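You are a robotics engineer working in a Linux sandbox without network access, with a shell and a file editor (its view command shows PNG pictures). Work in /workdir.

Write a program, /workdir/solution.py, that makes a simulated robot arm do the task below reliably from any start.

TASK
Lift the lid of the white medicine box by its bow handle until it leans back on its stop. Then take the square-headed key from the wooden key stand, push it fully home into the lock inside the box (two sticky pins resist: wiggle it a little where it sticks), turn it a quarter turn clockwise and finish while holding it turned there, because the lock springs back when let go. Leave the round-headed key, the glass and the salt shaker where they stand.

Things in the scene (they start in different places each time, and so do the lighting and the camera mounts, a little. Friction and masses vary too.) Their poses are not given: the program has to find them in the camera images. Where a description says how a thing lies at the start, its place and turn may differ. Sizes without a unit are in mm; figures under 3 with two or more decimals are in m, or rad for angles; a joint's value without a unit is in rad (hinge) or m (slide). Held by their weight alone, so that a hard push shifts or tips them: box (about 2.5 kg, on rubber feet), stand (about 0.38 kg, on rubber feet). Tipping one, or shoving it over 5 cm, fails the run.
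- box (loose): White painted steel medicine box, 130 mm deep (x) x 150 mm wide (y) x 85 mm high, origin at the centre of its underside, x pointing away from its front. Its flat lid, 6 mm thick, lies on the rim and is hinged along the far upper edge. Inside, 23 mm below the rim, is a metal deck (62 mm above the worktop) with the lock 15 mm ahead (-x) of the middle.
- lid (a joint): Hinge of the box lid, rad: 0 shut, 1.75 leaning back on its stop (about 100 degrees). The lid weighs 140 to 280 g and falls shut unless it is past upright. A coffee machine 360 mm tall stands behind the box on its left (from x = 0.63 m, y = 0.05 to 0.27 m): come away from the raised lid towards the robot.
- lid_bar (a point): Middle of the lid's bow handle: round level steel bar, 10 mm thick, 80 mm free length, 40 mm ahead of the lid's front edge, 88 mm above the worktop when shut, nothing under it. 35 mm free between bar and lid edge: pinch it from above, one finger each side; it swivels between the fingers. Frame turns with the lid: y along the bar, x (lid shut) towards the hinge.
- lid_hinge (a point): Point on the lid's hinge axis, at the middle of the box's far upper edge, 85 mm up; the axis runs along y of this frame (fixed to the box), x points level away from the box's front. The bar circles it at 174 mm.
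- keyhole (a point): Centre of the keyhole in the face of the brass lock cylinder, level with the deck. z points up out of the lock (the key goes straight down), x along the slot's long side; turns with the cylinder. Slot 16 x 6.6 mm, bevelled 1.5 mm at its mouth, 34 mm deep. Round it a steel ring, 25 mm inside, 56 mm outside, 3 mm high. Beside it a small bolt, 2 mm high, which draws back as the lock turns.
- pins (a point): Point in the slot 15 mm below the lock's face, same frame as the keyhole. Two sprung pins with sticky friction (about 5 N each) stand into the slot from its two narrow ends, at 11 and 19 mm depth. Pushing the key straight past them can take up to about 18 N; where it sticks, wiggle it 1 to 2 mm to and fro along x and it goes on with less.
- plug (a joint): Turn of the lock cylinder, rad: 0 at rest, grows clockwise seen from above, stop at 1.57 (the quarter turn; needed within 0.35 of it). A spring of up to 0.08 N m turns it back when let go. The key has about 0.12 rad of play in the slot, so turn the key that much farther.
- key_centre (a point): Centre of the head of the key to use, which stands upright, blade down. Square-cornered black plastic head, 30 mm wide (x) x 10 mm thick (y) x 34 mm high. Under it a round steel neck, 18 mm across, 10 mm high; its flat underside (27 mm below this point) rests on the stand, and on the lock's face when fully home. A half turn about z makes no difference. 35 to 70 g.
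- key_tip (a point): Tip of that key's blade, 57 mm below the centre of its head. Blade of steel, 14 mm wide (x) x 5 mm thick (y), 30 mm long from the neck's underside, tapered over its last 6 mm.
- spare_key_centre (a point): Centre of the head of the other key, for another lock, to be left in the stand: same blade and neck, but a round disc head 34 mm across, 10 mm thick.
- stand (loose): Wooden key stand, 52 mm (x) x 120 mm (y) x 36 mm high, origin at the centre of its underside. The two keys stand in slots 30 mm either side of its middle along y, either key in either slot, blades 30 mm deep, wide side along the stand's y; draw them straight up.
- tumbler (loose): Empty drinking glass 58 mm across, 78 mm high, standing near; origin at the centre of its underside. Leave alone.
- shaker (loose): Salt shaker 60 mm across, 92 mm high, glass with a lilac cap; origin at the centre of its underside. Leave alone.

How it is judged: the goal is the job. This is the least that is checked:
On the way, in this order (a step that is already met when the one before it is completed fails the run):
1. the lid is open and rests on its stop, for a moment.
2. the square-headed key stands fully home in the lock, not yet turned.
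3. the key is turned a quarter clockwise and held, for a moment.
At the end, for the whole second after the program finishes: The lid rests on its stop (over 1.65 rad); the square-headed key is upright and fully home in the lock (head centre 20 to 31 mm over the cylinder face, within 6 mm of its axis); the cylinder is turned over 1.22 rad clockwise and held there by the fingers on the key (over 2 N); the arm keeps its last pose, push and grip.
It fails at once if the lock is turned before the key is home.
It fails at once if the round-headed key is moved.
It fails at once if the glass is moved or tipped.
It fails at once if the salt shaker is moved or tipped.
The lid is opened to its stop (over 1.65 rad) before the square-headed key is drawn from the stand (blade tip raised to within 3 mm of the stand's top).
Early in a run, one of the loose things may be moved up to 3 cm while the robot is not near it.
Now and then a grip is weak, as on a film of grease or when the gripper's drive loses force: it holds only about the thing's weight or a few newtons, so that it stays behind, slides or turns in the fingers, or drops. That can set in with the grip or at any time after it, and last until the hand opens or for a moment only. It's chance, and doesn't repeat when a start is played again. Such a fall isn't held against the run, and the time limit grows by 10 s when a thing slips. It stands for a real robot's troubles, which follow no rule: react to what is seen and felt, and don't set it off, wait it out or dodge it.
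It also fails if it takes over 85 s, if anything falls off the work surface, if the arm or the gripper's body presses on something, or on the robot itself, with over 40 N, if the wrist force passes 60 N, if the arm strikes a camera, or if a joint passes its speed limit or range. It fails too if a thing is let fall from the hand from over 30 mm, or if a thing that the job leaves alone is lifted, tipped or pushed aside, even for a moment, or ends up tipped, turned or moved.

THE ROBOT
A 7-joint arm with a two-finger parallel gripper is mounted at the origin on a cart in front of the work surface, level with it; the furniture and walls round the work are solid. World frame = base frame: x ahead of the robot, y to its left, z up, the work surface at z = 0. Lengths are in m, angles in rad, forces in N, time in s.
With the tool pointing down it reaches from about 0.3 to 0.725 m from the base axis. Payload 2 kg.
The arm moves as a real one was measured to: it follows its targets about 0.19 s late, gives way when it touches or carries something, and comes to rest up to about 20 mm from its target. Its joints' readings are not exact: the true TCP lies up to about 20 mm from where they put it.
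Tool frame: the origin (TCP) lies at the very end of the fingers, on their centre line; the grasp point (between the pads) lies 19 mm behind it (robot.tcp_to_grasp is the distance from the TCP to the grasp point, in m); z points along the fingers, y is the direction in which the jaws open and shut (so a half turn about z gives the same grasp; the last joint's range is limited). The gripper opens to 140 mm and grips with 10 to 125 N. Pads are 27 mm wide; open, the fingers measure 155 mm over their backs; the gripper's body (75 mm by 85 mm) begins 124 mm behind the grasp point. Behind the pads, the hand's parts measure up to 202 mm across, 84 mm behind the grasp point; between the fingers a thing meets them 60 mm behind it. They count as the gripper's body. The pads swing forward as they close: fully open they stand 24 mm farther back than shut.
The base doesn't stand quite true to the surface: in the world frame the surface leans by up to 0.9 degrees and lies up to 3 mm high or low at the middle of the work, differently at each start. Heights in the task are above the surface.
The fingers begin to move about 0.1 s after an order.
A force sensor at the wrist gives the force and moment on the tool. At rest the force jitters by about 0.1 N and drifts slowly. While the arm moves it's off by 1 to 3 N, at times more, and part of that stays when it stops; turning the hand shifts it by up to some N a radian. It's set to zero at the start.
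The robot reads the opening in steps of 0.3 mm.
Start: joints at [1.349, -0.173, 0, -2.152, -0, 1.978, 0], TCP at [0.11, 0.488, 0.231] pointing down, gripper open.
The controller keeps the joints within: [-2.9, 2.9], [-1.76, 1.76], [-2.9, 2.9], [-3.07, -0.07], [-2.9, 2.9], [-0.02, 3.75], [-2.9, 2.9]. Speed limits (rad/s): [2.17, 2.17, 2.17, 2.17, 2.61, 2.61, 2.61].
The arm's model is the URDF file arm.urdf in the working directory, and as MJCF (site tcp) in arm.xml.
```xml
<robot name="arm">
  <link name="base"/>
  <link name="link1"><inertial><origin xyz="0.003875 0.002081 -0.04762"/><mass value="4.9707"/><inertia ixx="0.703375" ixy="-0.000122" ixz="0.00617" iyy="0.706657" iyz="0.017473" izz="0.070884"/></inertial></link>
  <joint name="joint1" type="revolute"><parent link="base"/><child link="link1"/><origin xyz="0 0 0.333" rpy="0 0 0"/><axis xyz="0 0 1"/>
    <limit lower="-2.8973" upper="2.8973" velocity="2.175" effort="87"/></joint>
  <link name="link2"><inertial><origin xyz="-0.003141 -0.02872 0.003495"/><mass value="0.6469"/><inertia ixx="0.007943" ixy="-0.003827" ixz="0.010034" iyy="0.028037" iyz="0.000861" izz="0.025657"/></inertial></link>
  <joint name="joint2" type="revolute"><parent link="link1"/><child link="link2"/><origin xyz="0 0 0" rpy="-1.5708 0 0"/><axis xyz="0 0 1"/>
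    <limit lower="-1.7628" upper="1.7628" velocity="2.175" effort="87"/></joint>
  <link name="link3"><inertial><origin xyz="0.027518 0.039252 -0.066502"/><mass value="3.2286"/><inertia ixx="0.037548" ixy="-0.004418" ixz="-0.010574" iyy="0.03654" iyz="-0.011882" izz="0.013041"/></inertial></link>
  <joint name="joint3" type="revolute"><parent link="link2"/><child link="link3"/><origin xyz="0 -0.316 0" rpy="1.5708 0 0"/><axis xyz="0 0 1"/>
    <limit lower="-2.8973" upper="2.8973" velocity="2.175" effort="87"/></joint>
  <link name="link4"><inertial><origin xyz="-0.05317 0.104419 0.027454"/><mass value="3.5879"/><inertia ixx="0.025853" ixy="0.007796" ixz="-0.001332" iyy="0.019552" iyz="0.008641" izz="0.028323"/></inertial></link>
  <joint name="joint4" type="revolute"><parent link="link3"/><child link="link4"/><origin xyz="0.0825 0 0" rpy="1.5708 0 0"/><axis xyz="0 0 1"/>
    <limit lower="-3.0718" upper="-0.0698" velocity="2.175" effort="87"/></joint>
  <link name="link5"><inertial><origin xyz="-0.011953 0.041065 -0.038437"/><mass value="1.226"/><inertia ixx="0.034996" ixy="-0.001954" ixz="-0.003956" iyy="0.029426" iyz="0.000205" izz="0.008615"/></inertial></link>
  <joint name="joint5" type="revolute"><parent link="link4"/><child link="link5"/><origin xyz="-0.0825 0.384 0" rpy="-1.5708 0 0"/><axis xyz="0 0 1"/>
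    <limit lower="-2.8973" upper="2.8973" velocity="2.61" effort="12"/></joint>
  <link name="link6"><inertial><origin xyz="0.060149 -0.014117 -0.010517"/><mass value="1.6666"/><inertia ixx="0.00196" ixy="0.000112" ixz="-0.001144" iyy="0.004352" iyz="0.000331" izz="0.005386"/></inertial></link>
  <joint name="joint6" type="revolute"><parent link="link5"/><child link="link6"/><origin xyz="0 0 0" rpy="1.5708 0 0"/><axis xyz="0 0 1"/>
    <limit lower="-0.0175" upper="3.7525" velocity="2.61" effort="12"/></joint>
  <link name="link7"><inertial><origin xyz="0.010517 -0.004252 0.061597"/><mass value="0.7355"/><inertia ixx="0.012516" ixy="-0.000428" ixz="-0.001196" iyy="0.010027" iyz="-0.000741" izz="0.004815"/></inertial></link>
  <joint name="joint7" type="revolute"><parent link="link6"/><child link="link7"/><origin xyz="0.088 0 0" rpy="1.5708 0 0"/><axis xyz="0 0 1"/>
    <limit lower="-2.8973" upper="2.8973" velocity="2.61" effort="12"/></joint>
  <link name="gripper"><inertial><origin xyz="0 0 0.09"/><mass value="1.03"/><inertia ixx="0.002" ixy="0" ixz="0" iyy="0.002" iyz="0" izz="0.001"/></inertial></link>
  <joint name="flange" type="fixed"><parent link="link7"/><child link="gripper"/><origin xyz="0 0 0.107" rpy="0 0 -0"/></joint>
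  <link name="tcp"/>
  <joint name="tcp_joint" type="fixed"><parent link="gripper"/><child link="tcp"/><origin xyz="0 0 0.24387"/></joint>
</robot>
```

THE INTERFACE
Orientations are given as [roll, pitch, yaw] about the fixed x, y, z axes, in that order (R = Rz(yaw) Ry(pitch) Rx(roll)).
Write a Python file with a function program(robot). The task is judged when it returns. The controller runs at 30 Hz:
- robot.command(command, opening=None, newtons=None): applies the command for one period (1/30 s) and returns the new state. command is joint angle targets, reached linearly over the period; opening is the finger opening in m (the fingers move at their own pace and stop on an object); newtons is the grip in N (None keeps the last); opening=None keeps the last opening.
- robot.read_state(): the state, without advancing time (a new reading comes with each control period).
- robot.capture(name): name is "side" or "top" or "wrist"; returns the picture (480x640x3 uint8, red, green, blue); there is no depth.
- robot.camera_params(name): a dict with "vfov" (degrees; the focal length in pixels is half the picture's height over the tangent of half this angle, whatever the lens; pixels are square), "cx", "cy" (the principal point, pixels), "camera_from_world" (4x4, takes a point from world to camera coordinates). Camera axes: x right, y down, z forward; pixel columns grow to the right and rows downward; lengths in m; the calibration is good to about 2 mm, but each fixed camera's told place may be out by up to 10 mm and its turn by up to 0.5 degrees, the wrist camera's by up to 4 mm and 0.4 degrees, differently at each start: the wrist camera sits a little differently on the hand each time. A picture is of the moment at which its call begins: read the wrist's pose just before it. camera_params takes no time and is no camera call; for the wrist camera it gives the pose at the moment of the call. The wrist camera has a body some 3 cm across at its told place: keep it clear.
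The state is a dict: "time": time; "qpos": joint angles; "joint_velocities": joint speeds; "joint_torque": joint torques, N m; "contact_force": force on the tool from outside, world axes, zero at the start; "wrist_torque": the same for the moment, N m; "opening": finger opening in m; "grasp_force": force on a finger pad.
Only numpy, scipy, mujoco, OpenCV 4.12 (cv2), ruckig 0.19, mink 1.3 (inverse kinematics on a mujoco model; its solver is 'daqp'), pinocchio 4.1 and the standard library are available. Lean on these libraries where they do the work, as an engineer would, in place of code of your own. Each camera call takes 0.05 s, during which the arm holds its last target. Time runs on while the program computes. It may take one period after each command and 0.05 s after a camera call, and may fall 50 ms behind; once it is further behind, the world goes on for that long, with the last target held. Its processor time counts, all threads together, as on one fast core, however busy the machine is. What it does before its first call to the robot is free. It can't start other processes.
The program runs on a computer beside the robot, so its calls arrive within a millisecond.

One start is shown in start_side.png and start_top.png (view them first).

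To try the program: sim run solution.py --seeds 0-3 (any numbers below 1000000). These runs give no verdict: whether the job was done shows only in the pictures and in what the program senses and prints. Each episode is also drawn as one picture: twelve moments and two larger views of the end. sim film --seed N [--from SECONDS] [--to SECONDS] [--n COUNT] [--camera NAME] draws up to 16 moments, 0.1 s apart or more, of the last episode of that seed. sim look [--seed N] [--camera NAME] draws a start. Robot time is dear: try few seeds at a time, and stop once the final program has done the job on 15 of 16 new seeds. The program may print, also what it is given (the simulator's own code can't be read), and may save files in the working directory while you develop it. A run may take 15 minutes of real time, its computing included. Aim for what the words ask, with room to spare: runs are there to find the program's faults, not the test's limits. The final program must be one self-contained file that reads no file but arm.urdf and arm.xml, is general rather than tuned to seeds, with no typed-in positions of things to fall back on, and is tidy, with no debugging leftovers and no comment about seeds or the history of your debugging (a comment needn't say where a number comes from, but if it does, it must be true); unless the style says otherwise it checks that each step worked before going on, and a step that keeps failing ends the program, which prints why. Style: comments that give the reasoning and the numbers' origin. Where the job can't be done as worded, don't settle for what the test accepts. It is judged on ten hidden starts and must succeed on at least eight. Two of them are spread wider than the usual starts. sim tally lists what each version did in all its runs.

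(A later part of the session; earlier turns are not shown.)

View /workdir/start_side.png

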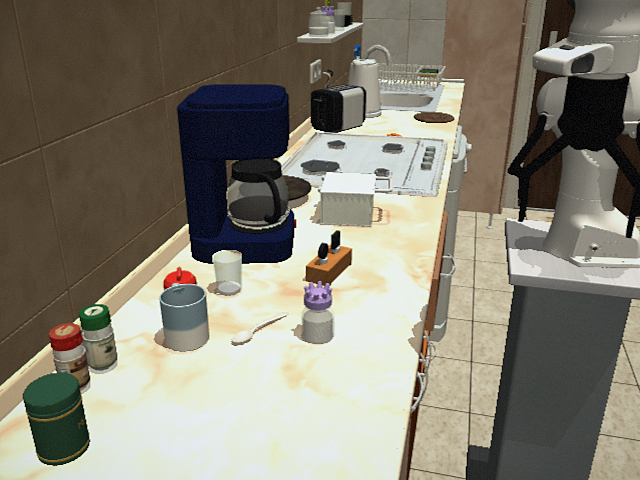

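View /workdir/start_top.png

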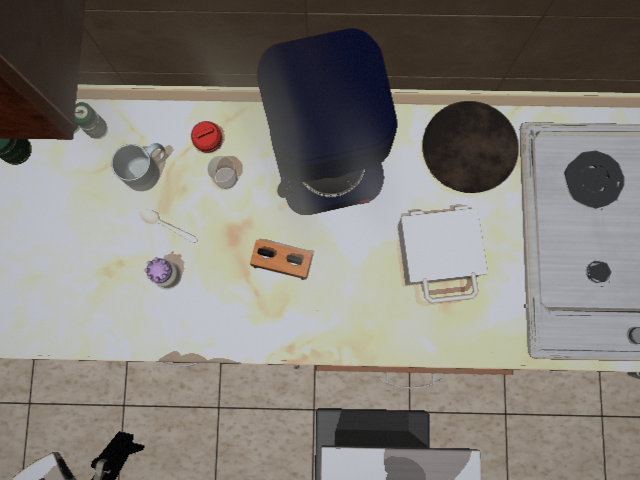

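```bash
cd /workdir; cat > p1.py <<'E'
import numpy as np, cv2, mujoco, mink, pickle, time
from scipy.spatial.transform import Rotation as Rot
M=mujoco.MjModel.from_xml_path('arm.xml'); C=mink.Configuration(M)
D=mujoco.MjData(M)
def fk(q):
    D.qpos[:]=q; mujoco.mj_kinematics(M,D); T=np.eye(4); T[:3,:3]=D.site_xmat[0].reshape(3,3); T[:3,3]=D.site_xpos[0]; return T
ft=mink.FrameTask('tcp','site',1.0,0.5); pt=mink.PostureTask(M,[0,0,.02,0,0,0,0]); pt.set_target(np.zeros(7))
def ik(p,q):
    C.update(q); T=np.eye(4); T[:3,:3]=Rot.from_euler('xyz',[np.pi,0,p[3]]).as_matrix(); T[:3,3]=p[:3]
    ft.set_target(mink.SE3.from_matrix(T))
    for i in range(3): C.integrate_inplace(mink.solve_ik(C,[ft,pt],1.0,'daqp',1e-6),1.0)
    return C.q.copy()
def program(robot):
    log=[];shots=[]
    S=dict(q=robot.read_state()['qpos'].copy()); S['p']=np.r_[fk(S['q'])[:3,3],1.349]
    def step(p,op=None):
        S['q']=ik(p,S['q']); S['p']=np.array(p); s=robot.command(S['q'],op); log.append((S['p'],S['q'],s,robot.camera_params('wrist')['camera_from_world']))
    def go(p,T,wait=.6,op=None):
        a=S['p'].copy(); n=int(T*30)
        for i in range(1,n+1):
            u=i/n; step(a+(np.array(p)-a)*(10*u**3-15*u**4+6*u**5),op)
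        for i in range(int(wait*30)): step(p,op)
    def shot(c):
        s=robot.read_state(); P=robot.camera_params(c); im=robot.capture(c); cv2.imwrite(f'data/p1_{len(shots)}.png',im[:,:,::-1]); shots.append((c,s,P,im)); return P
    P=shot('top'); shot('side'); shot('wrist')
    def back(u,v,z):
        T=np.linalg.inv(P['camera_from_world']); f=240/np.tan(np.radians(P['vfov']/2)); d=T[:3,:3]@[(u-P['cx'])/f,(v-P['cy'])/f,1]; return T[:3,3]+d*(z-T[2,3])/d[2]
    b=back(462,230,.091); s=back(263,248,.036); print(b,s)
    h=np.pi/2
    go([.35,.35,.25,1.0],1.2,0); go([s[0]-.03,s[1],.16,0],1.5); shot('wrist')
    go([s[0],s[1],.16,h],1.5); shot('wrist')
    go([s[0],s[1],.11,h],1,op=.04); shot('wrist')
    go([s[0],s[1],.2,h],1,op=.01); shot('wrist')
    go([b[0]-.05,b[1],.2,h],1.5,op=.14); shot('wrist')
    go([b[0]-.105,b[1],.14,h],1,op=.04); shot('wrist')
    p=S['p'].copy()
    for ax in range(3):
        for d in (.002,.004,.006,0,):
            r=p.copy(); r[ax]+=d; go(r,.1,.5)
        r=p.copy(); r[ax]+=.02; go(r,1.5,0.2); go(p,1.5,.3)
    go([b[0]-.05,b[1],.2,0],1.5,op=.0); shot('wrist')
    pickle.dump((log,shots),open('data/p1.pkl','wb'))
E
sim run p1.py --seeds 0
cat > a1.py <<'E'
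from p1 import *
np.set_printoptions(precision=2,suppress=True,linewidth=200)
log,shots=pickle.load(open('data/p1.pkl','rb'))
for p,q,s,c in log[::6]:
    T=fk(s['qpos']); X=np.linalg.inv(T)@np.linalg.inv(c)
    print('%.2f'%s['time'],p[:3]*1e3,(T[:3,3]-p[:3])*1e3,(s['qpos']-q)*1e3,X[:3,3]*1e3,s['contact_force'],'%.4f'%s['opening'])
print(Rot.from_matrix(X[:3,:3]).as_euler('xyz',degrees=True))
ims=[s[3][:,:,::-1] for s in shots[3:9]]
cv2.imwrite('m.png',np.vstack([np.hstack(ims[i*2:i*2+2]) for i in range(3)]))
E
python a1.py
```

View /workdir/m.png

```text
seed 0: ran (33.9 s)
  peaks (forces smoothed over 0.04 s; joint_speed as a share of its limit): {'wrist_N': 27.09, 'joint_speed': 0.74}
  printed:
    [ 0.58208492 -0.09636939  0.091     ] [0.55615972 0.29939212 0.036     ]
seed 0 drawn, picture: /workdir/pics/film_2_0.png
1 run
0.18 [109.93 487.28 228.06] [-0.06  0.03 -0.04] [ 0.11  6.38  0.01  8.16  0.02 -8.04  0.01] [ -69.9    10.09 -223.29] [0.07 0.19 0.01] 0.1401
0.38 [122.78 479.93 229.23] [-12.87   7.16  -1.78] [28.68 20.53 -0.17 18.96  0.02 -5.85  9.91] [ -69.9    10.09 -223.28] [-0.62  0.06  0.19] 0.1401
0.58 [170.55 452.62 233.6 ] [-48.51  30.12  -7.65] [114.93  58.6   -2.32  44.11   0.01   3.87  50.39] [ -69.9    10.08 -223.26] [-4.04  1.12 -1.1 ] 0.1401
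0.78 [242.42 411.52 240.17] [-68.15  50.58 -13.6 ] [177.54  67.64  -6.18  37.07   0.04  20.51  87.73] [ -69.9    10.06 -223.27] [-3.33  1.16 -0.06] 0.1401
0.98 [309.06 373.41 246.26] [-54.8   47.68 -12.89] [162.71  28.17 -15.48  -4.28   0.02  33.06  73.76] [ -69.9    10.06 -223.25] [-0.34 -0.87 -1.56] 0.1401
1.18 [344.83 352.95 249.53] [-25.21  22.52 -12.27] [ 87.74  -2.09 -20.44 -35.46  -0.01  40.53  36.86] [ -69.89   10.05 -223.25] [ 3.01 -1.81 -0.13] 0.1401
1.38 [350.02 349.99 249.99] [-1.06  2.06 -8.06] [ 23.69  -6.58 -20.44 -30.51   0.01  36.38  14.13] [ -69.9    10.09 -223.24] [ 2.5  -0.33  0.1 ] 0.1401
1.58 [355.18 348.51 247.35] [-3.55  2.12 -3.79] [ 26.31 -15.68 -19.37 -29.47  -0.01  27.93  -6.42] [ -69.9    10.1  -223.25] [0.91 0.18 0.27] 0.1401
1.78 [376.19 342.47 236.62] [-21.92   5.91   4.51] [ 56.55 -47.83 -19.12 -41.56   0.01   3.06 -81.35] [ -69.91   10.11 -223.25] [-1.28  0.57 -0.16] 0.1401
1.98 [412.8  331.96 217.91] [-41.42   5.52  14.26] [  78.59  -89.44  -19.16  -61.77    0.02  -31.06 -151.97] [ -69.89   10.06 -223.29] [ 0.3  -0.9   0.51] 0.1401
2.18 [456.28 319.47 195.7 ] [-49.1    5.56  18.69] [  81.48 -116.85  -19.15  -88.51    0.01  -32.52 -192.34] [ -69.9    10.07 -223.24] [-0.28 -0.43 -0.39] 0.1401
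2.38 [494.79 308.4  176.03] [-44.92   3.04  15.22] [  67.38 -112.7   -19.2  -101.06   -0.01  -17.76 -186.84] [ -69.9    10.04 -223.25] [ 1.29 -2.56 -1.12] 0.1401
2.58 [518.71 301.53 163.8 ] [-31.06  -1.58   6.34] [  44.48  -76.93  -19.16  -83.38    0.02   -3.55 -136.56] [ -69.9    10.07 -223.27] [ 2.38 -2.33 -0.13] 0.1401
2.78 [526.02 299.43 160.07] [-14.38  -5.73  -3.35] [ 23.43 -28.69 -19.14 -45.07   0.01   2.47 -69.3 ] [ -69.89   10.08 -223.26] [ 4.29 -2.53 -2.06] 0.1401
2.98 [526.16 299.39 160.  ] [-5.89 -5.84 -7.03] [ 16.28  -3.39 -19.14 -20.26  -0.02   2.64 -32.75] [ -69.89   10.08 -223.25] [ 2.74 -2.86 -0.14] 0.1401
3.18 [526.16 299.39 160.  ] [-4.12 -4.82 -5.73] [ 16.23  -1.83 -19.1  -15.38   0.03   2.67 -25.08] [ -69.9    10.06 -223.26] [ 2.39 -2.84 -0.48] 0.1401
3.38 [526.16 299.39 160.  ] [-3.84 -4.63 -5.39] [ 16.29  -1.81 -19.1  -14.61   0.02   2.62 -23.83] [ -69.89   10.09 -223.26] [ 2.2  -2.65 -0.33] 0.1401
3.63 [526.34 299.39 160.  ] [-4.02 -4.62 -5.38] [ 16.45  -2.31 -19.1  -15.29  -0.03   2.83 -13.88] [ -69.88   10.09 -223.25] [ 2.02 -2.64 -0.42] 0.1401
3.83 [528.45 299.39 160.  ] [-6.18 -4.33 -5.33] [ 18.16  -7.66 -18.65 -22.56  -0.     4.93  96.93] [ -69.9    10.1  -223.28] [ 2.41 -3.05  0.02] 0.1401
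4.03 [533.48 299.39 160.  ] [-10.21  -3.09  -4.55] [ 22.15 -19.11 -17.64 -36.87  -0.01   9.95 258.19] [ -69.9    10.07 -223.27] [ 1.47 -2.04  0.52] 0.1401
4.23 [540.53 299.39 160.  ] [-12.75  -1.54  -4.12] [ 26.26 -27.87 -17.63 -49.04   0.04  17.29 370.13] [ -69.9    10.07 -223.23] [ 1.86 -2.69  0.47] 0.1401
4.43 [547.77 299.39 160.  ] [-11.86  -1.35  -4.54] [ 25.68 -29.7  -17.64 -54.17   0.    25.17 390.13] [ -69.91   10.07 -223.22] [ 0.45 -0.49 -0.13] 0.1401
4.63 [553.23 299.39 160.  ] [-8.51 -1.22 -5.32] [ 23.15 -24.91 -17.65 -50.88  -0.01  31.39 312.09] [ -69.91   10.06 -223.26] [ 1.5   0.26 -0.39] 0.1401
4.83 [555.81 299.39 160.  ] [-4.39 -0.53 -6.06] [ 20.9  -16.12 -17.63 -41.36   0.    34.37 174.09] [ -69.91   10.07 -223.27] [-0.03 -0.08 -0.5 ] 0.1401
5.03 [556.16 299.39 160.  ] [-1.38  0.28 -6.53] [ 19.77  -8.33 -17.65 -31.9    0.    34.46  59.26] [ -69.91   10.08 -223.26] [-0.3  -0.07 -0.32] 0.1401
5.23 [556.16 299.39 160.  ] [-0.74  0.6  -6.52] [ 19.74  -6.07 -17.65 -28.64   0.01  33.37  28.21] [ -69.9    10.07 -223.26] [-0.69 -0.29  0.27] 0.1401
5.43 [556.16 299.39 160.  ] [-0.7   0.64 -6.36] [ 19.75  -6.03 -17.64 -28.11   0.01  32.84  23.33] [ -69.9    10.08 -223.28] [-0.81  0.25 -0.06] 0.1401
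5.68 [556.16 299.39 159.98] [-0.7   0.61 -6.36] [ 19.73  -6.01 -17.65 -28.09  -0.    32.78  22.52] [ -69.88   10.08 -223.31] [-0.6   0.04  0.2 ] 0.1401
5.88 [556.16 299.39 155.66] [-0.66  0.65 -2.05] [ 19.72  -9.56 -17.61 -21.78  -0.01  22.95  22.48] [ -69.91   10.07 -223.26] [-0.68 -0.08  0.07] 0.1095
6.08 [556.16 299.39 141.18] [-1.53  0.14  9.01] [ 19.75 -17.42 -17.68  -2.48   0.01  -9.67  22.49] [ -69.89   10.07 -223.27] [-0.61  0.83 -0.02] 0.0592
6.28 [556.16 299.39 123.08] [-3.77 -1.16 15.14] [ 19.71 -16.47 -17.67  19.15   0.03 -46.67  22.45] [ -69.87   10.07 -223.26] [-1.97  0.    0.43] 0.0399
6.48 [556.16 299.39 111.77] [-2.63 -0.6   8.48] [ 19.74  -1.76 -17.64  24.17   0.04 -42.25  22.43] [ -69.9    10.08 -223.27] [-1.45 -0.2  -0.17] 0.0399
6.68 [556.16 299.39 110.  ] [-2.45 -0.64 -2.7 ] [ 19.76  14.1  -17.69  18.12  -0.04 -23.62  22.46] [ -69.89   10.06 -223.25] [ 0.22  0.13 -0.32] 0.0399
6.88 [556.16 299.39 110.  ] [-2.13 -0.47 -4.44] [ 19.73  16.76 -17.66  17.27   0.   -19.67  22.46] [ -69.89   10.06 -223.24] [-0.82  0.43 -0.26] 0.0399
7.08 [556.16 299.39 110.  ] [-1.97 -0.4  -4.38] [ 19.73  16.73 -17.69  17.27  -0.   -19.19  22.41] [ -69.87   10.05 -223.23] [-0.57  0.28 -0.2 ] 0.0399
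7.33 [556.16 299.39 110.03] [-2.01 -0.37 -4.48] [ 19.75  16.84 -17.65  17.19   0.01 -19.07  22.46] [ -69.9    10.08 -223.29] [-0.93  0.48 -0.22] 0.0399
7.53 [556.16 299.39 117.81] [ -1.98  -0.35 -12.21] [ 19.76  25.61 -17.63   9.05  -0.03  -2.07  22.44] [ -69.92   10.08 -223.26] [-0.8   0.39 -0.14] 0.0109
7.73 [556.16 299.39 143.88] [ -0.66   0.41 -35.68] [ 19.78  49.53 -17.63 -20.17  -0.    55.71  22.42] [ -69.93   10.09 -223.27] [-1.14  0.88 -1.08] 0.0100
7.93 [556.16 299.39 176.46] [  3.85   2.96 -46.27] [ 19.73  54.8  -17.63 -43.44  -0.02  98.56  22.42] [ -69.9    10.07 -223.25] [-0.79  2.13 -0.1 ] 0.0100
8.13 [556.16 299.39 196.81] [  4.57   3.56 -30.75] [ 19.76  32.55 -17.65 -35.42   0.03  74.31  22.41] [ -69.9    10.08 -223.28] [-1.15 -0.27  0.28] 0.0100
8.33 [556.16 299.39 200.  ] [  4.26   3.47 -10.55] [ 19.74  11.83 -17.67 -13.3    0.    36.14  22.4 ] [ -69.88   10.07 -223.26] [-0.56 -1.18  1.58] 0.0100
8.53 [556.16 299.39 200.  ] [ 3.74  3.25 -7.72] [ 19.73   9.63 -17.62  -8.73   0.01  28.07  22.41] [ -69.91   10.07 -223.25] [-0.75  0.44  0.05] 0.0100
8.73 [556.16 299.39 200.  ] [ 3.45  3.07 -7.83] [ 19.72   9.64 -17.64  -8.78   0.01  27.14  22.42] [ -69.89   10.08 -223.27] [-0.39  0.21  0.01] 0.0100
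8.98 [556.16 299.35 200.  ] [ 3.42  3.1  -7.83] [ 19.82   9.71 -17.65  -8.64  -0.    26.98  22.46] [ -69.91   10.07 -223.26] [-0.82  0.11  0.08] 0.0100
9.18 [555.45 287.76 200.  ] [ 4.21 14.46 -7.85] [ 35.24  28.84 -17.68  18.09  -0.01  19.28  37.61] [ -69.89   10.07 -223.27] [-0.94  0.39  0.15] 0.0406
9.38 [552.58 240.54 200.  ] [10.44 51.43 -8.51] [ 85.88  97.41 -17.65 110.56   0.03  -7.41  86.71] [ -69.9    10.08 -223.28] [-0.75  1.76  0.81] 0.0908
9.58 [547.58 158.3  200.  ] [ 16.72  85.25 -10.37] [142.95 153.91 -17.34 179.16   1.88 -36.86 139.29] [ -69.9    10.07 -223.27] [-12.74  40.21   0.45] 0.1388
9.78 [541.64  60.62 200.  ] [ -6.26 138.46 -12.56] [219.66 132.74   6.07 143.12  37.23 -56.73 158.75] [ -69.9    10.07 -223.26] [-7.62  9.15 -1.76] 0.1401
9.98 [536.37 -25.89 200.  ] [11.8  89.29 -6.17] [172.07  79.43 -15.43  87.12  13.46 -39.1  161.59] [ -69.92   10.09 -223.28] [-2.34  0.78 -0.94] 0.1401
10.18 [533.1  -79.64 200.  ] [ 8.81 37.99 -5.12] [ 91.51  44.09 -26.77  45.66  13.43 -29.04  90.04] [ -69.87   10.09 -223.28] [-1.26 -0.82 -0.02] 0.1401
10.38 [532.1  -96.04 200.  ] [ 2.34 10.52 -6.28] [ 39.73  33.89 -26.73  30.42  13.42 -24.59  36.49] [ -69.9    10.08 -223.27] [-1.07 -1.23 -0.47] 0.1401
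10.58 [532.08 -96.37 200.  ] [ 0.87  0.87 -6.29] [ 21.69  33.76 -26.71  30.12  13.45 -23.79  15.27] [ -69.9    10.07 -223.25] [-0.78 -0.41  0.15] 0.1401
10.78 [532.08 -96.37 200.  ] [ 1.36  3.48 -6.31] [ 21.67  33.79 -21.77  30.09  13.42 -23.65  15.1 ] [ -69.89   10.08 -223.28] [-1.14 -0.1   0.3 ] 0.1401
10.98 [532.08 -96.37 200.  ] [ 1.5  4.1 -6.3] [ 21.68  33.79 -20.64  30.1   13.46 -23.6   15.12] [ -69.89   10.07 -223.27] [-0.51  0.29  0.29] 0.1401
11.23 [531.03 -96.37 198.85] [ 2.58  4.1  -5.13] [ 22.04  35.94 -20.63  35.72  13.44 -26.96  15.48] [ -69.9    10.08 -223.27] [-0.6   0.49 -0.  ] 0.1340
11.43 [520.54 -96.37 187.41] [12.42  4.18  4.35] [ 25.56  56.13 -20.64  84.66  13.43 -55.52  18.99] [ -69.89   10.07 -223.26] [-0.15  0.06 -0.18] 0.0844
11.63 [501.16 -96.37 166.26] [23.78  4.32 13.1 ] [ 30.18  79.45 -20.61 135.36  13.41 -84.13  24.97] [ -69.9    10.06 -223.27] [-0.37 -0.55  2.13] 0.0403
11.83 [483.79 -96.37 147.31] [23.12  3.87 10.16] [ 29.9   80.97 -20.64 129.27  13.44 -80.27  24.91] [ -69.89   10.08 -223.26] [-1.37 -0.6  -0.08] 0.0399
12.03 [477.23 -96.37 140.16] [11.01  4.08 -1.93] [ 26.07  63.24 -20.66  75.21  13.45 -46.97  20.64] [ -69.9    10.07 -223.27] [-1.27 -0.79 -1.15] 0.0399
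12.23 [477.08 -96.37 140.  ] [ 2.3   4.9  -8.49] [ 24.24  46.16 -20.61  36.61  13.41 -24.53  18.36] [ -69.91   10.08 -223.29] [-0.97  0.47  0.02] 0.0399
12.43 [477.08 -96.37 140.  ] [ 1.52  5.1  -7.38] [ 24.27  39.15 -20.61  30.85  13.43 -22.27  18.35] [ -69.92   10.07 -223.26] [-1.07  0.52  0.41] 0.0399
12.63 [477.08 -96.37 140.  ] [ 1.7   5.02 -6.86] [ 24.23  37.99 -20.66  30.74  13.43 -22.21  18.29] [ -69.88   10.08 -223.26] [-0.65  0.46  0.51] 0.0399
12.88 [479.08 -96.37 140.  ] [-0.31  5.04 -6.95] [ 23.44  32.3  -20.63  24.1   13.41 -21.19  17.52] [ -69.9    10.06 -223.24] [-0.57  0.45  0.3 ] 0.0399
13.08 [479.08 -96.37 140.  ] [ 0.08  4.99 -6.88] [ 23.46  32.3  -20.59  24.04  13.4  -19.99  17.5 ] [ -69.93   10.06 -223.27] [-0.35  0.26  0.41] 0.0399
13.28 [479.08 -96.37 140.  ] [ 0.13  4.96 -6.84] [ 23.45  32.29 -20.6   24.08  13.39 -19.91  17.52] [ -69.92   10.06 -223.24] [-0.54  0.03  0.3 ] 0.0399
13.48 [481.08 -96.37 140.  ] [-1.83  4.96 -6.85] [ 22.66  26.61 -20.65  17.65  13.44 -19.05  16.68] [ -69.91   10.07 -223.26] [-0.74  0.46  0.13] 0.0399
13.68 [481.08 -96.37 140.  ] [-1.46  4.88 -6.77] [ 22.67  26.63 -20.62  17.65  13.41 -17.95  16.69] [ -69.92   10.07 -223.27] [-0.31  0.35  0.18] 0.0399
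13.88 [481.08 -96.37 140.  ] [-1.36  4.85 -6.72] [ 22.66  26.6  -20.64  17.69  13.39 -17.75  16.7 ] [ -69.91   10.05 -223.23] [-0.34  0.08 -0.08] 0.0399
14.08 [483.08 -96.37 140.  ] [-3.37  4.84 -6.74] [ 21.84  20.9  -20.63  11.19  13.4  -16.92  15.91] [ -69.9    10.08 -223.26] [-0.58  0.17  0.37] 0.0399
14.28 [483.08 -96.37 140.  ] [-2.93  4.84 -6.63] [ 21.84  20.91 -20.46  11.24  13.42 -15.78  15.89] [ -69.9    10.06 -223.23] [-0.73  0.23  0.18] 0.0399
14.48 [483.08 -96.37 140.  ] [-2.9   4.84 -6.63] [ 21.81  20.9  -20.41  11.21  13.43 -15.64  15.9 ] [ -69.88   10.08 -223.25] [-0.66  0.17  0.16] 0.0399
14.68 [477.08 -96.37 140.  ] [ 3.09  4.86 -6.66] [ 24.27  38.04 -20.41  30.46  13.4  -17.81  18.3 ] [ -69.91   10.07 -223.28] [-0.73  0.26  0.13] 0.0399
14.88 [477.08 -96.37 140.  ] [ 2.67  4.97 -7.  ] [ 24.26  37.98 -20.38  29.61  13.45 -17.83  18.3 ] [ -69.92   10.06 -223.25] [-0.81 -0.12 -0.03] 0.0399
15.08 [477.08 -96.37 140.  ] [ 2.47  4.98 -7.17] [ 24.22  37.97 -20.38  29.21  13.43 -17.81  18.3 ] [ -69.9    10.07 -223.23] [-0.76  0.37  0.24] 0.0399
15.28 [477.21 -96.37 140.  ] [ 2.32  4.99 -7.2 ] [ 24.19  37.65 -20.4   28.78  13.41 -17.76  18.23] [ -69.9    10.07 -223.27] [-0.42  0.19  0.2 ] 0.0399
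15.48 [478.61 -96.37 140.  ] [ 0.92  4.98 -7.19] [ 23.63  33.64 -20.4   24.3   13.4  -17.27  17.7 ] [ -69.9    10.07 -223.26] [-0.82  0.22  0.28] 0.0399
15.68 [481.96 -96.37 140.  ] [-2.43  4.98 -7.2 ] [ 22.26  24.15 -20.39  13.56  13.41 -16.05  16.36] [ -69.89   10.07 -223.27] [-0.25  0.13  0.26] 0.0399
15.88 [486.67 -96.37 140.  ] [-6.8   4.95 -7.12] [ 20.4   10.77 -20.33  -1.65  13.45 -13.25  14.46] [ -69.9    10.07 -223.27] [-0.42  0.08  0.05] 0.0399
16.08 [491.49 -96.37 140.  ] [-10.46   5.13  -6.81] [ 18.58  -2.86 -19.49 -17.16  13.44  -8.34  12.6 ] [ -69.92   10.06 -223.26] [-0.46 -0.05 -0.02] 0.0399
16.28 [495.13 -96.37 140.  ] [-11.78   5.25  -5.1 ] [ 17.16 -12.73 -18.26 -24.75  13.43  -6.46  11.23] [ -69.91   10.07 -223.26] [-0.92  0.06 -0.  ] 0.0399
16.48 [496.85 -96.37 140.  ] [-10.25   4.98  -4.12] [ 16.51 -12.23 -17.45 -22.12  13.41  -5.65  10.56] [ -69.9    10.06 -223.25] [-0.32  0.08 -0.09] 0.0399
16.68 [497.08 -96.37 140.  ] [-8.58  4.74 -4.66] [ 16.43  -6.32 -17.14 -16.7   13.45  -5.55  10.46] [ -69.91   10.08 -223.27] [-1.03  0.46 -0.06] 0.0399
16.88 [497.08 -96.37 140.  ] [-8.02  4.6  -5.  ] [ 16.41  -3.85 -17.14 -14.66  13.43  -5.54  10.51] [ -69.88   10.09 -223.28] [-0.45  0.21  0.03] 0.0399
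17.08 [496.5  -96.37 140.  ] [-7.34  4.61 -4.93] [ 16.66  -2.14 -17.12 -12.5   13.43  -5.86  10.74] [ -69.9    10.08 -223.26] [-0.54  0.21  0.16] 0.0399
17.28 [494.11 -96.37 140.  ] [-4.92  4.63 -4.92] [ 17.59   4.59 -17.11  -4.63  13.43  -6.91  11.65] [ -69.92   10.06 -223.25] [-0.62  0.44  0.13] 0.0399
17.48 [489.95 -96.37 140.  ] [-0.77  4.58 -4.9 ] [ 19.1   16.29 -17.13   8.96  13.44  -8.79  13.19] [ -69.87   10.07 -223.23] [-0.77  0.25 -0.22] 0.0399
17.68 [485.02 -96.37 140.  ] [ 4.13  4.6  -4.93] [ 21.05  30.28 -17.12  24.94  13.42 -10.86  15.15] [ -69.89   10.08 -223.26] [-0.92  0.32  0.05] 0.0399
17.88 [480.65 -96.37 140.  ] [ 7.24  4.86 -6.02] [ 22.81  42.69 -17.1   36.52  13.43 -12.51  16.85] [ -69.91   10.07 -223.24] [-0.55  0.55  0.02] 0.0399
18.08 [477.93 -96.37 140.  ] [ 6.81  5.11 -8.02] [ 23.18  48.54 -17.12  38.49  13.43 -13.51  18.  ] [ -69.91   10.08 -223.27] [-0.26  0.49 -0.08] 0.0399
18.28 [477.1  -96.37 140.  ] [ 5.    5.12 -8.02] [ 22.41  44.26 -17.11  33.63  13.46 -13.79  18.31] [ -69.89   10.07 -223.24] [-0.26  0.08 -0.15] 0.0399
18.48 [477.08 -96.37 140.  ] [ 3.84  5.25 -7.46] [ 22.22  39.55 -17.13  29.56  13.43 -13.77  18.32] [ -69.9    10.07 -223.23] [-0.68 -0.19  0.03] 0.0399
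18.68 [477.08 -95.95 140.  ] [ 3.56  4.88 -7.44] [ 21.35  38.98 -17.12  28.99  13.43 -13.81  17.45] [ -69.9    10.07 -223.26] [-0.69  0.14  0.29] 0.0399
18.88 [477.08 -94.37 140.  ] [ 3.38  3.32 -7.56] [ 18.15  39.77 -17.14  29.58  13.43 -13.88  14.25] [ -69.88   10.07 -223.25] [-0.31  0.07  0.35] 0.0399
19.08 [477.08 -94.37 140.  ] [ 3.17  3.39 -7.62] [ 18.19  39.43 -17.14  29.07  13.42 -13.95  14.26] [ -69.9    10.08 -223.26] [-0.55 -0.02  0.16] 0.0399
19.28 [477.08 -93.95 140.  ] [ 3.14  2.98 -7.6 ] [ 17.33  39.53 -17.13  29.23  13.44 -13.96  13.46] [ -69.9    10.09 -223.27] [-0.7  -0.03  0.28] 0.0399
19.48 [477.08 -92.37 140.  ] [ 3.05  1.68 -7.64] [ 14.14  40.15 -16.56  29.82  13.43 -14.03  10.24] [ -69.9    10.08 -223.28] [-0.59  0.13 -0.2 ] 0.0399
19.68 [477.08 -92.37 140.  ] [ 2.93  2.22 -7.6 ] [ 14.14  39.47 -15.47  29.14  13.4  -14.04  10.24] [ -69.89   10.07 -223.26] [-0.43  0.38  0.24] 0.0399
19.88 [477.08 -91.95 140.  ] [ 2.88  1.84 -7.58] [ 13.3   39.51 -15.42  29.24  13.4  -14.11   9.42] [ -69.9    10.08 -223.27] [-0.36  0.38  0.45] 0.0399
20.08 [477.08 -90.37 140.  ] [ 2.83  0.74 -7.61] [ 10.12  40.11 -14.45  29.82  13.42 -14.16   6.22] [ -69.91   10.07 -223.26] [-0.57  0.36  0.02] 0.0399
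20.28 [477.08 -90.37 140.  ] [ 2.72  1.47 -7.61] [ 10.06  39.5  -12.94  29.14  13.44 -14.2    6.17] [ -69.89   10.07 -223.27] [-0.74  0.08  0.32] 0.0399
20.48 [477.08 -91.63 140.  ] [ 2.69  2.75 -7.58] [ 12.62  38.61 -12.91  28.23  13.43 -14.12   8.77] [ -69.9    10.07 -223.27] [-0.48  0.25  0.16] 0.0399
20.68 [477.08 -96.37 140.  ] [ 2.63  7.09 -7.55] [ 21.38  35.92 -12.93  25.27  13.42 -13.79  18.31] [ -69.9    10.06 -223.25] [-0.16  0.04  0.1 ] 0.0399
20.88 [477.08 -96.37 140.  ] [ 2.4   5.95 -7.58] [ 18.98  35.94 -12.91  25.24  13.41 -13.78  18.35] [ -69.91   10.07 -223.27] [-0.63  0.03  0.36] 0.0399
21.08 [477.08 -96.37 140.  ] [ 2.39  5.89 -7.57] [ 18.87  35.93 -12.92  25.24  13.43 -13.81  18.26] [ -69.92   10.07 -223.27] [-0.7   0.11  0.12] 0.0399
21.28 [477.08 -95.78 140.  ] [ 2.4   5.3  -7.56] [ 17.65  36.26 -12.91  25.64  13.47 -13.83  17.13] [ -69.91   10.07 -223.25] [-0.71  0.52  0.28] 0.0399
21.48 [477.08 -93.4  140.  ] [ 2.4   2.93 -7.57] [ 12.9   37.63 -12.93  27.13  13.42 -13.97  12.3 ] [ -69.93   10.06 -223.27] [-0.62  0.29  0.27] 0.0399
21.68 [477.08 -89.24 140.  ] [ 2.39 -1.23 -7.58] [  4.4   39.9  -12.86  29.67  13.44 -14.26   3.93] [ -69.87   10.09 -223.27] [-0.58  0.34 -0.02] 0.0399
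21.88 [477.08 -84.3  140.  ] [ 2.51 -4.42 -7.62] [ -5.37  42.06  -9.41  31.98  13.47 -14.53  -6.14] [ -69.91   10.06 -223.25] [-0.6   0.02  0.69] 0.0399
22.08 [477.08 -79.93 140.  ] [ 2.42 -4.75 -7.67] [ -7.96  42.3   -7.51  32.11  13.43 -14.78 -15.  ] [ -69.9    10.07 -223.25] [-0.48 -0.1   0.6 ] 0.0399
22.28 [477.08 -77.21 140.  ] [ 2.27 -3.35 -7.6 ] [ -5.45  41.18  -7.3   30.99  13.45 -14.93 -20.54] [ -69.88   10.08 -223.26] [-0.76  0.36  0.03] 0.0399
22.48 [477.08 -76.39 140.  ] [ 2.09 -1.78 -7.53] [ -2.3   39.91  -7.33  29.72  13.4  -14.99 -22.23] [ -69.9    10.07 -223.26] [-0.85  0.08  0.35] 0.0399
22.68 [477.08 -76.37 140.  ] [ 1.99 -1.2  -7.5 ] [ -1.22  39.28  -7.28  29.1   13.44 -15.   -22.25] [ -69.9    10.07 -223.24] [-0.47  0.23  0.04] 0.0399
22.88 [477.08 -76.49 140.  ] [ 1.93 -1.06 -7.55] [ -0.94  39.22  -7.29  28.91  13.42 -14.97 -22.05] [ -69.91   10.08 -223.28] [-0.62  0.2  -0.02] 0.0399
23.08 [477.08 -77.9  140.  ] [ 1.95  0.35 -7.54] [  1.94  38.59  -7.27  28.22  13.44 -14.89 -19.17] [ -69.92   10.06 -223.28] [-0.72  0.3  -0.03] 0.0399
23.28 [477.08 -81.25 140.  ] [ 1.96  3.68 -7.52] [  8.73  36.94  -7.29  26.44  13.46 -14.69 -12.33] [ -69.9    10.07 -223.25] [-0.66  0.08  0.18] 0.0399
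23.48 [477.08 -85.95 140.  ] [ 1.92  8.34 -7.54] [ 18.19  34.58  -7.26  23.76  13.4  -14.46  -2.74] [ -69.9    10.08 -223.28] [-0.42  0.34  0.06] 0.0399
23.68 [477.08 -90.77 140.  ] [ 1.51 10.63 -7.53] [ 22.72  32.03  -7.31  20.93  13.43 -14.17   7.  ] [ -69.91   10.07 -223.27] [-1.86  0.3   0.48] 0.0399
23.88 [477.08 -94.41 140.  ] [ 0.76  9.71 -7.52] [ 20.53  30.01  -7.31  18.7   13.44 -13.88  14.36] [ -69.89   10.06 -223.25] [-0.57  0.23 -0.03] 0.0399
24.08 [477.08 -96.14 140.  ] [ 0.15  8.26 -7.56] [ 17.32  29.06  -7.28  17.55  13.44 -13.76  17.85] [ -69.92   10.07 -223.29] [-0.55  0.18 -0.14] 0.0399
24.28 [477.08 -96.37 140.  ] [-0.1   7.16 -7.54] [ 15.03  28.91  -7.31  17.44  13.44 -13.82  18.27] [ -69.89   10.07 -223.27] [-0.23  0.4   0.24] 0.0399
24.48 [477.08 -96.37 140.  ] [-0.11  7.06 -7.53] [ 14.82  28.88  -7.3   17.42  13.42 -13.79  18.32] [ -69.9    10.07 -223.26] [-0.34  0.28 -0.22] 0.0399
24.68 [477.08 -96.37 142.  ] [-0.12  7.07 -9.55] [14.82 31.59 -7.29 14.79 13.42 -8.46 18.34] [ -69.91   10.08 -223.28] [-0.41  0.24  0.19] 0.0399
24.88 [477.08 -96.37 142.  ] [-0.03  7.05 -9.35] [14.84 31.21 -7.3  14.83 13.41 -8.51 18.29] [ -69.91   10.07 -223.26] [-0.32  0.31  0.4 ] 0.0399
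25.08 [477.08 -96.37 142.  ] [ 0.03  7.03 -9.18] [14.8  30.87 -7.31 14.84 13.46 -8.51 18.27] [ -69.89   10.07 -223.25] [-0.61  0.33 -0.12] 0.0399
25.28 [477.08 -96.37 144.  ] [  0.04   7.03 -11.16] [14.8  33.48 -7.28 12.2  13.43 -3.21 18.32] [ -69.9    10.07 -223.26] [-0.52 -0.12  0.18] 0.0399
25.48 [477.08 -96.37 144.  ] [  0.51   6.96 -10.01] [14.83 31.11 -7.29 12.21 13.42 -3.22 18.32] [ -69.92   10.07 -223.25] [-0.55  0.37  0.28] 0.0399
25.68 [477.08 -96.37 144.  ] [ 0.74  6.88 -9.39] [14.82 29.82 -7.35 12.17 13.41 -3.22 18.33] [ -69.88   10.09 -223.27] [-0.71  0.37  0.07] 0.0399
25.88 [477.08 -96.37 146.  ] [  0.75   6.9  -11.37] [14.83 32.38 -7.31  9.51 13.42  2.05 18.29] [ -69.91   10.08 -223.27] [-0.55  0.26  0.17] 0.0399
26.08 [477.08 -96.37 146.  ] [  1.18   6.81 -10.35] [14.8  30.34 -7.3   9.56 13.41  2.1  18.33] [ -69.89   10.07 -223.24] [-0.83  0.19  0.75] 0.0399
26.28 [477.08 -96.37 146.  ] [ 1.39  6.79 -9.79] [14.85 29.18 -7.32  9.54 13.45  2.08 18.33] [ -69.91   10.07 -223.27] [-0.72  0.25  0.19] 0.0399
26.48 [477.08 -96.37 140.  ] [ 1.39  6.78 -3.79] [ 14.82  21.19  -7.3   17.42  13.41 -13.78  18.28] [ -69.9    10.07 -223.27] [-0.62  0.11  0.19] 0.0399
26.68 [477.08 -96.37 140.  ] [ 1.25  6.81 -3.92] [ 14.83  21.22  -7.31  17.16  13.43 -13.79  18.29] [ -69.9    10.07 -223.27] [-0.86  0.24  0.04] 0.0399
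26.88 [477.08 -96.37 140.  ] [ 1.16  6.82 -3.99] [ 14.79  21.2   -7.29  16.98  13.41 -13.81  18.33] [ -69.89   10.08 -223.27] [-0.79  0.02  0.16] 0.0399
27.08 [477.08 -96.37 140.12] [ 1.17  6.85 -4.09] [ 14.83  21.32  -7.26  16.83  13.43 -13.49  18.33] [ -69.93   10.07 -223.25] [-0.83 -0.15  0.09] 0.0399
27.28 [477.08 -96.37 141.53] [ 1.18  6.82 -5.51] [14.82 23.26 -7.31 15.02 13.44 -9.75 18.3 ] [ -69.89   10.07 -223.26] [-0.87  0.06  0.12] 0.0399
27.48 [477.08 -96.37 144.88] [ 1.15  6.81 -8.88] [14.79 27.73 -7.32 10.59 13.43 -0.9  18.32] [ -69.88   10.08 -223.29] [-0.86  0.07  0.23] 0.0399
27.68 [477.08 -96.37 149.58] [  1.21   6.84 -13.48] [14.86 33.6  -7.28  4.25 13.41 11.55 18.33] [ -69.93   10.07 -223.26] [-0.69 -0.04 -0.35] 0.0399
27.88 [477.08 -96.37 154.4 ] [  2.11   6.65 -16.02] [14.82 35.03 -7.3  -2.37 13.44 24.26 18.31] [ -69.9    10.07 -223.26] [-0.76  0.09 -0.24] 0.0399
28.08 [477.08 -96.37 158.05] [  3.78   6.32 -15.39] [14.8  30.78 -7.32 -7.45 13.43 33.84 18.32] [ -69.88   10.08 -223.25] [-0.05  0.16  0.26] 0.0399
28.28 [477.08 -96.37 159.77] [  4.74   6.16 -13.59] [14.81 26.46 -7.3  -8.5  13.39 35.64 18.29] [ -69.9    10.07 -223.25] [-1.17  0.33  0.25] 0.0399
28.48 [477.08 -96.37 160.  ] [  4.81   6.17 -12.15] [14.85 24.15 -7.31 -7.25 13.39 32.76 18.31] [ -69.91   10.08 -223.3 ] [-0.66  0.15  0.27] 0.0399
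28.68 [477.08 -96.37 160.  ] [  4.81   6.18 -11.94] [14.83 23.87 -7.3  -6.98 13.42 32.22 18.34] [ -69.91   10.07 -223.25] [-0.61  0.25  0.03] 0.0399
28.88 [477.08 -96.37 159.41] [  4.79   6.18 -11.36] [14.8  23.18 -7.29 -6.12 13.45 30.61 18.32] [ -69.9    10.07 -223.25] [-0.31  0.08  0.2 ] 0.0399
29.08 [477.08 -96.37 157.03] [ 4.79  6.17 -8.98] [14.81 20.3  -7.29 -2.74 13.42 24.37 18.35] [ -69.9    10.07 -223.26] [-0.57  0.25  0.24] 0.0399
29.28 [477.08 -96.37 152.87] [ 4.79  6.19 -4.82] [14.8  15.14 -7.27  3.07 13.46 13.4  18.28] [ -69.91   10.08 -223.25] [-0.41  0.04 -0.08] 0.0399
29.48 [477.08 -96.37 147.93] [4.71 6.22 0.03] [14.83  8.91 -7.27  9.68 13.43  0.38 18.31] [ -69.92   10.06 -223.25] [-0.23  0.36  0.39] 0.0399
29.68 [477.08 -96.37 143.56] [2.59 6.61 1.93] [ 14.8    4.99  -7.26  11.95  13.43 -11.18  18.28] [ -69.91   10.07 -223.27] [-0.78  0.36 -0.35] 0.0399
29.88 [477.08 -96.37 140.85] [-0.1   7.11  0.56] [ 14.81   6.74  -7.29  12.2   13.41 -18.41  18.3 ] [ -69.9    10.09 -223.28] [-0.55  0.28 -0.02] 0.0399
30.08 [477.08 -96.37 140.02] [-1.46  7.37 -1.19] [ 14.8    9.98  -7.31  12.21  13.44 -20.6   18.35] [ -69.89   10.09 -223.26] [-0.43  0.05  0.16] 0.0399
30.28 [477.08 -96.37 140.  ] [-1.75  7.44 -1.87] [ 14.83  11.32  -7.3   12.13  13.44 -20.6   18.32] [ -69.91   10.08 -223.3 ] [-0.59  0.43  0.4 ] 0.0399
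30.48 [477.09 -96.37 140.01] [-1.74  7.43 -1.84] [ 14.82  11.26  -7.3   12.15  13.41 -20.63  18.11] [ -69.9    10.07 -223.25] [-0.46  0.31  0.35] 0.0399
30.68 [478.7  -96.37 141.76] [-3.33  7.37 -3.58] [ 14.06   9.04  -7.31   4.76  13.41 -15.38 -28.52] [ -69.88   10.06 -223.23] [-0.62  0.26  0.57] 0.0093
30.88 [485.26 -96.37 148.92] [-10.13   6.12 -10.74] [   8.84   -0.36   -7.33  -25.81   13.42    5.75 -184.95] [ -69.88   10.08 -223.26] [-0.99  0.1   0.32] 0.0000
31.08 [496.69 -96.37 161.39] [-15.87   4.88 -18.31] [   4.15  -17.85   -7.29  -68.88   13.45   42.51 -326.9 ] [ -69.91   10.07 -223.26] [-0.11 -0.19  0.19] 0.0000
31.28 [510.27 -96.37 176.2 ] [-15.59   2.16 -19.92] [  -0.85  -33.19   -7.29  -94.74   13.42   71.44 -398.14] [ -69.9    10.08 -223.28] [ 0.4   2.48 -1.4 ] 0.0000
31.48 [522.29 -96.37 189.31] [-13.93   0.03 -17.54] [  -4.27  -37.09   -7.2   -93.82   13.44   71.48 -370.24] [ -69.89   10.07 -223.27] [ 0.1  -1.21  1.95] 0.0000
31.68 [529.76 -96.37 197.46] [ -8.71  -0.18 -12.71] [  -2.84  -29.81   -7.06  -72.88   13.41   59.55 -255.06] [ -69.9    10.07 -223.24] [ 2.64 -0.73  0.32] 0.0000
31.88 [532.04 -96.37 199.95] [-2.66 -0.22 -7.82] [  -0.89  -16.71   -7.02  -44.43   13.42   43.88 -115.14] [ -69.89   10.08 -223.26] [ 2.01 -1.79  0.07] 0.0000
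32.08 [532.08 -96.37 200.  ] [ 0.4  -0.64 -6.07] [ -0.68  -7.83  -6.99 -28.94  13.45  35.91 -45.44] [ -69.9    10.09 -223.25] [ 2.44 -2.36  0.17] 0.0000
32.28 [532.08 -96.37 200.  ] [ 0.67 -0.69 -6.48] [ -0.65  -5.41  -7.02 -26.83  13.42  34.89 -33.08] [ -69.9    10.09 -223.28] [ 2.56 -2.49 -0.03] 0.0000
32.48 [532.08 -96.37 200.  ] [ 0.63 -0.69 -6.49] [ -0.68  -5.36  -7.   -26.77  13.42  34.73 -31.14] [ -69.9    10.08 -223.26] [ 2.16 -2.32  0.19] 0.0000
[-12.32   0.04 -90.07]
```

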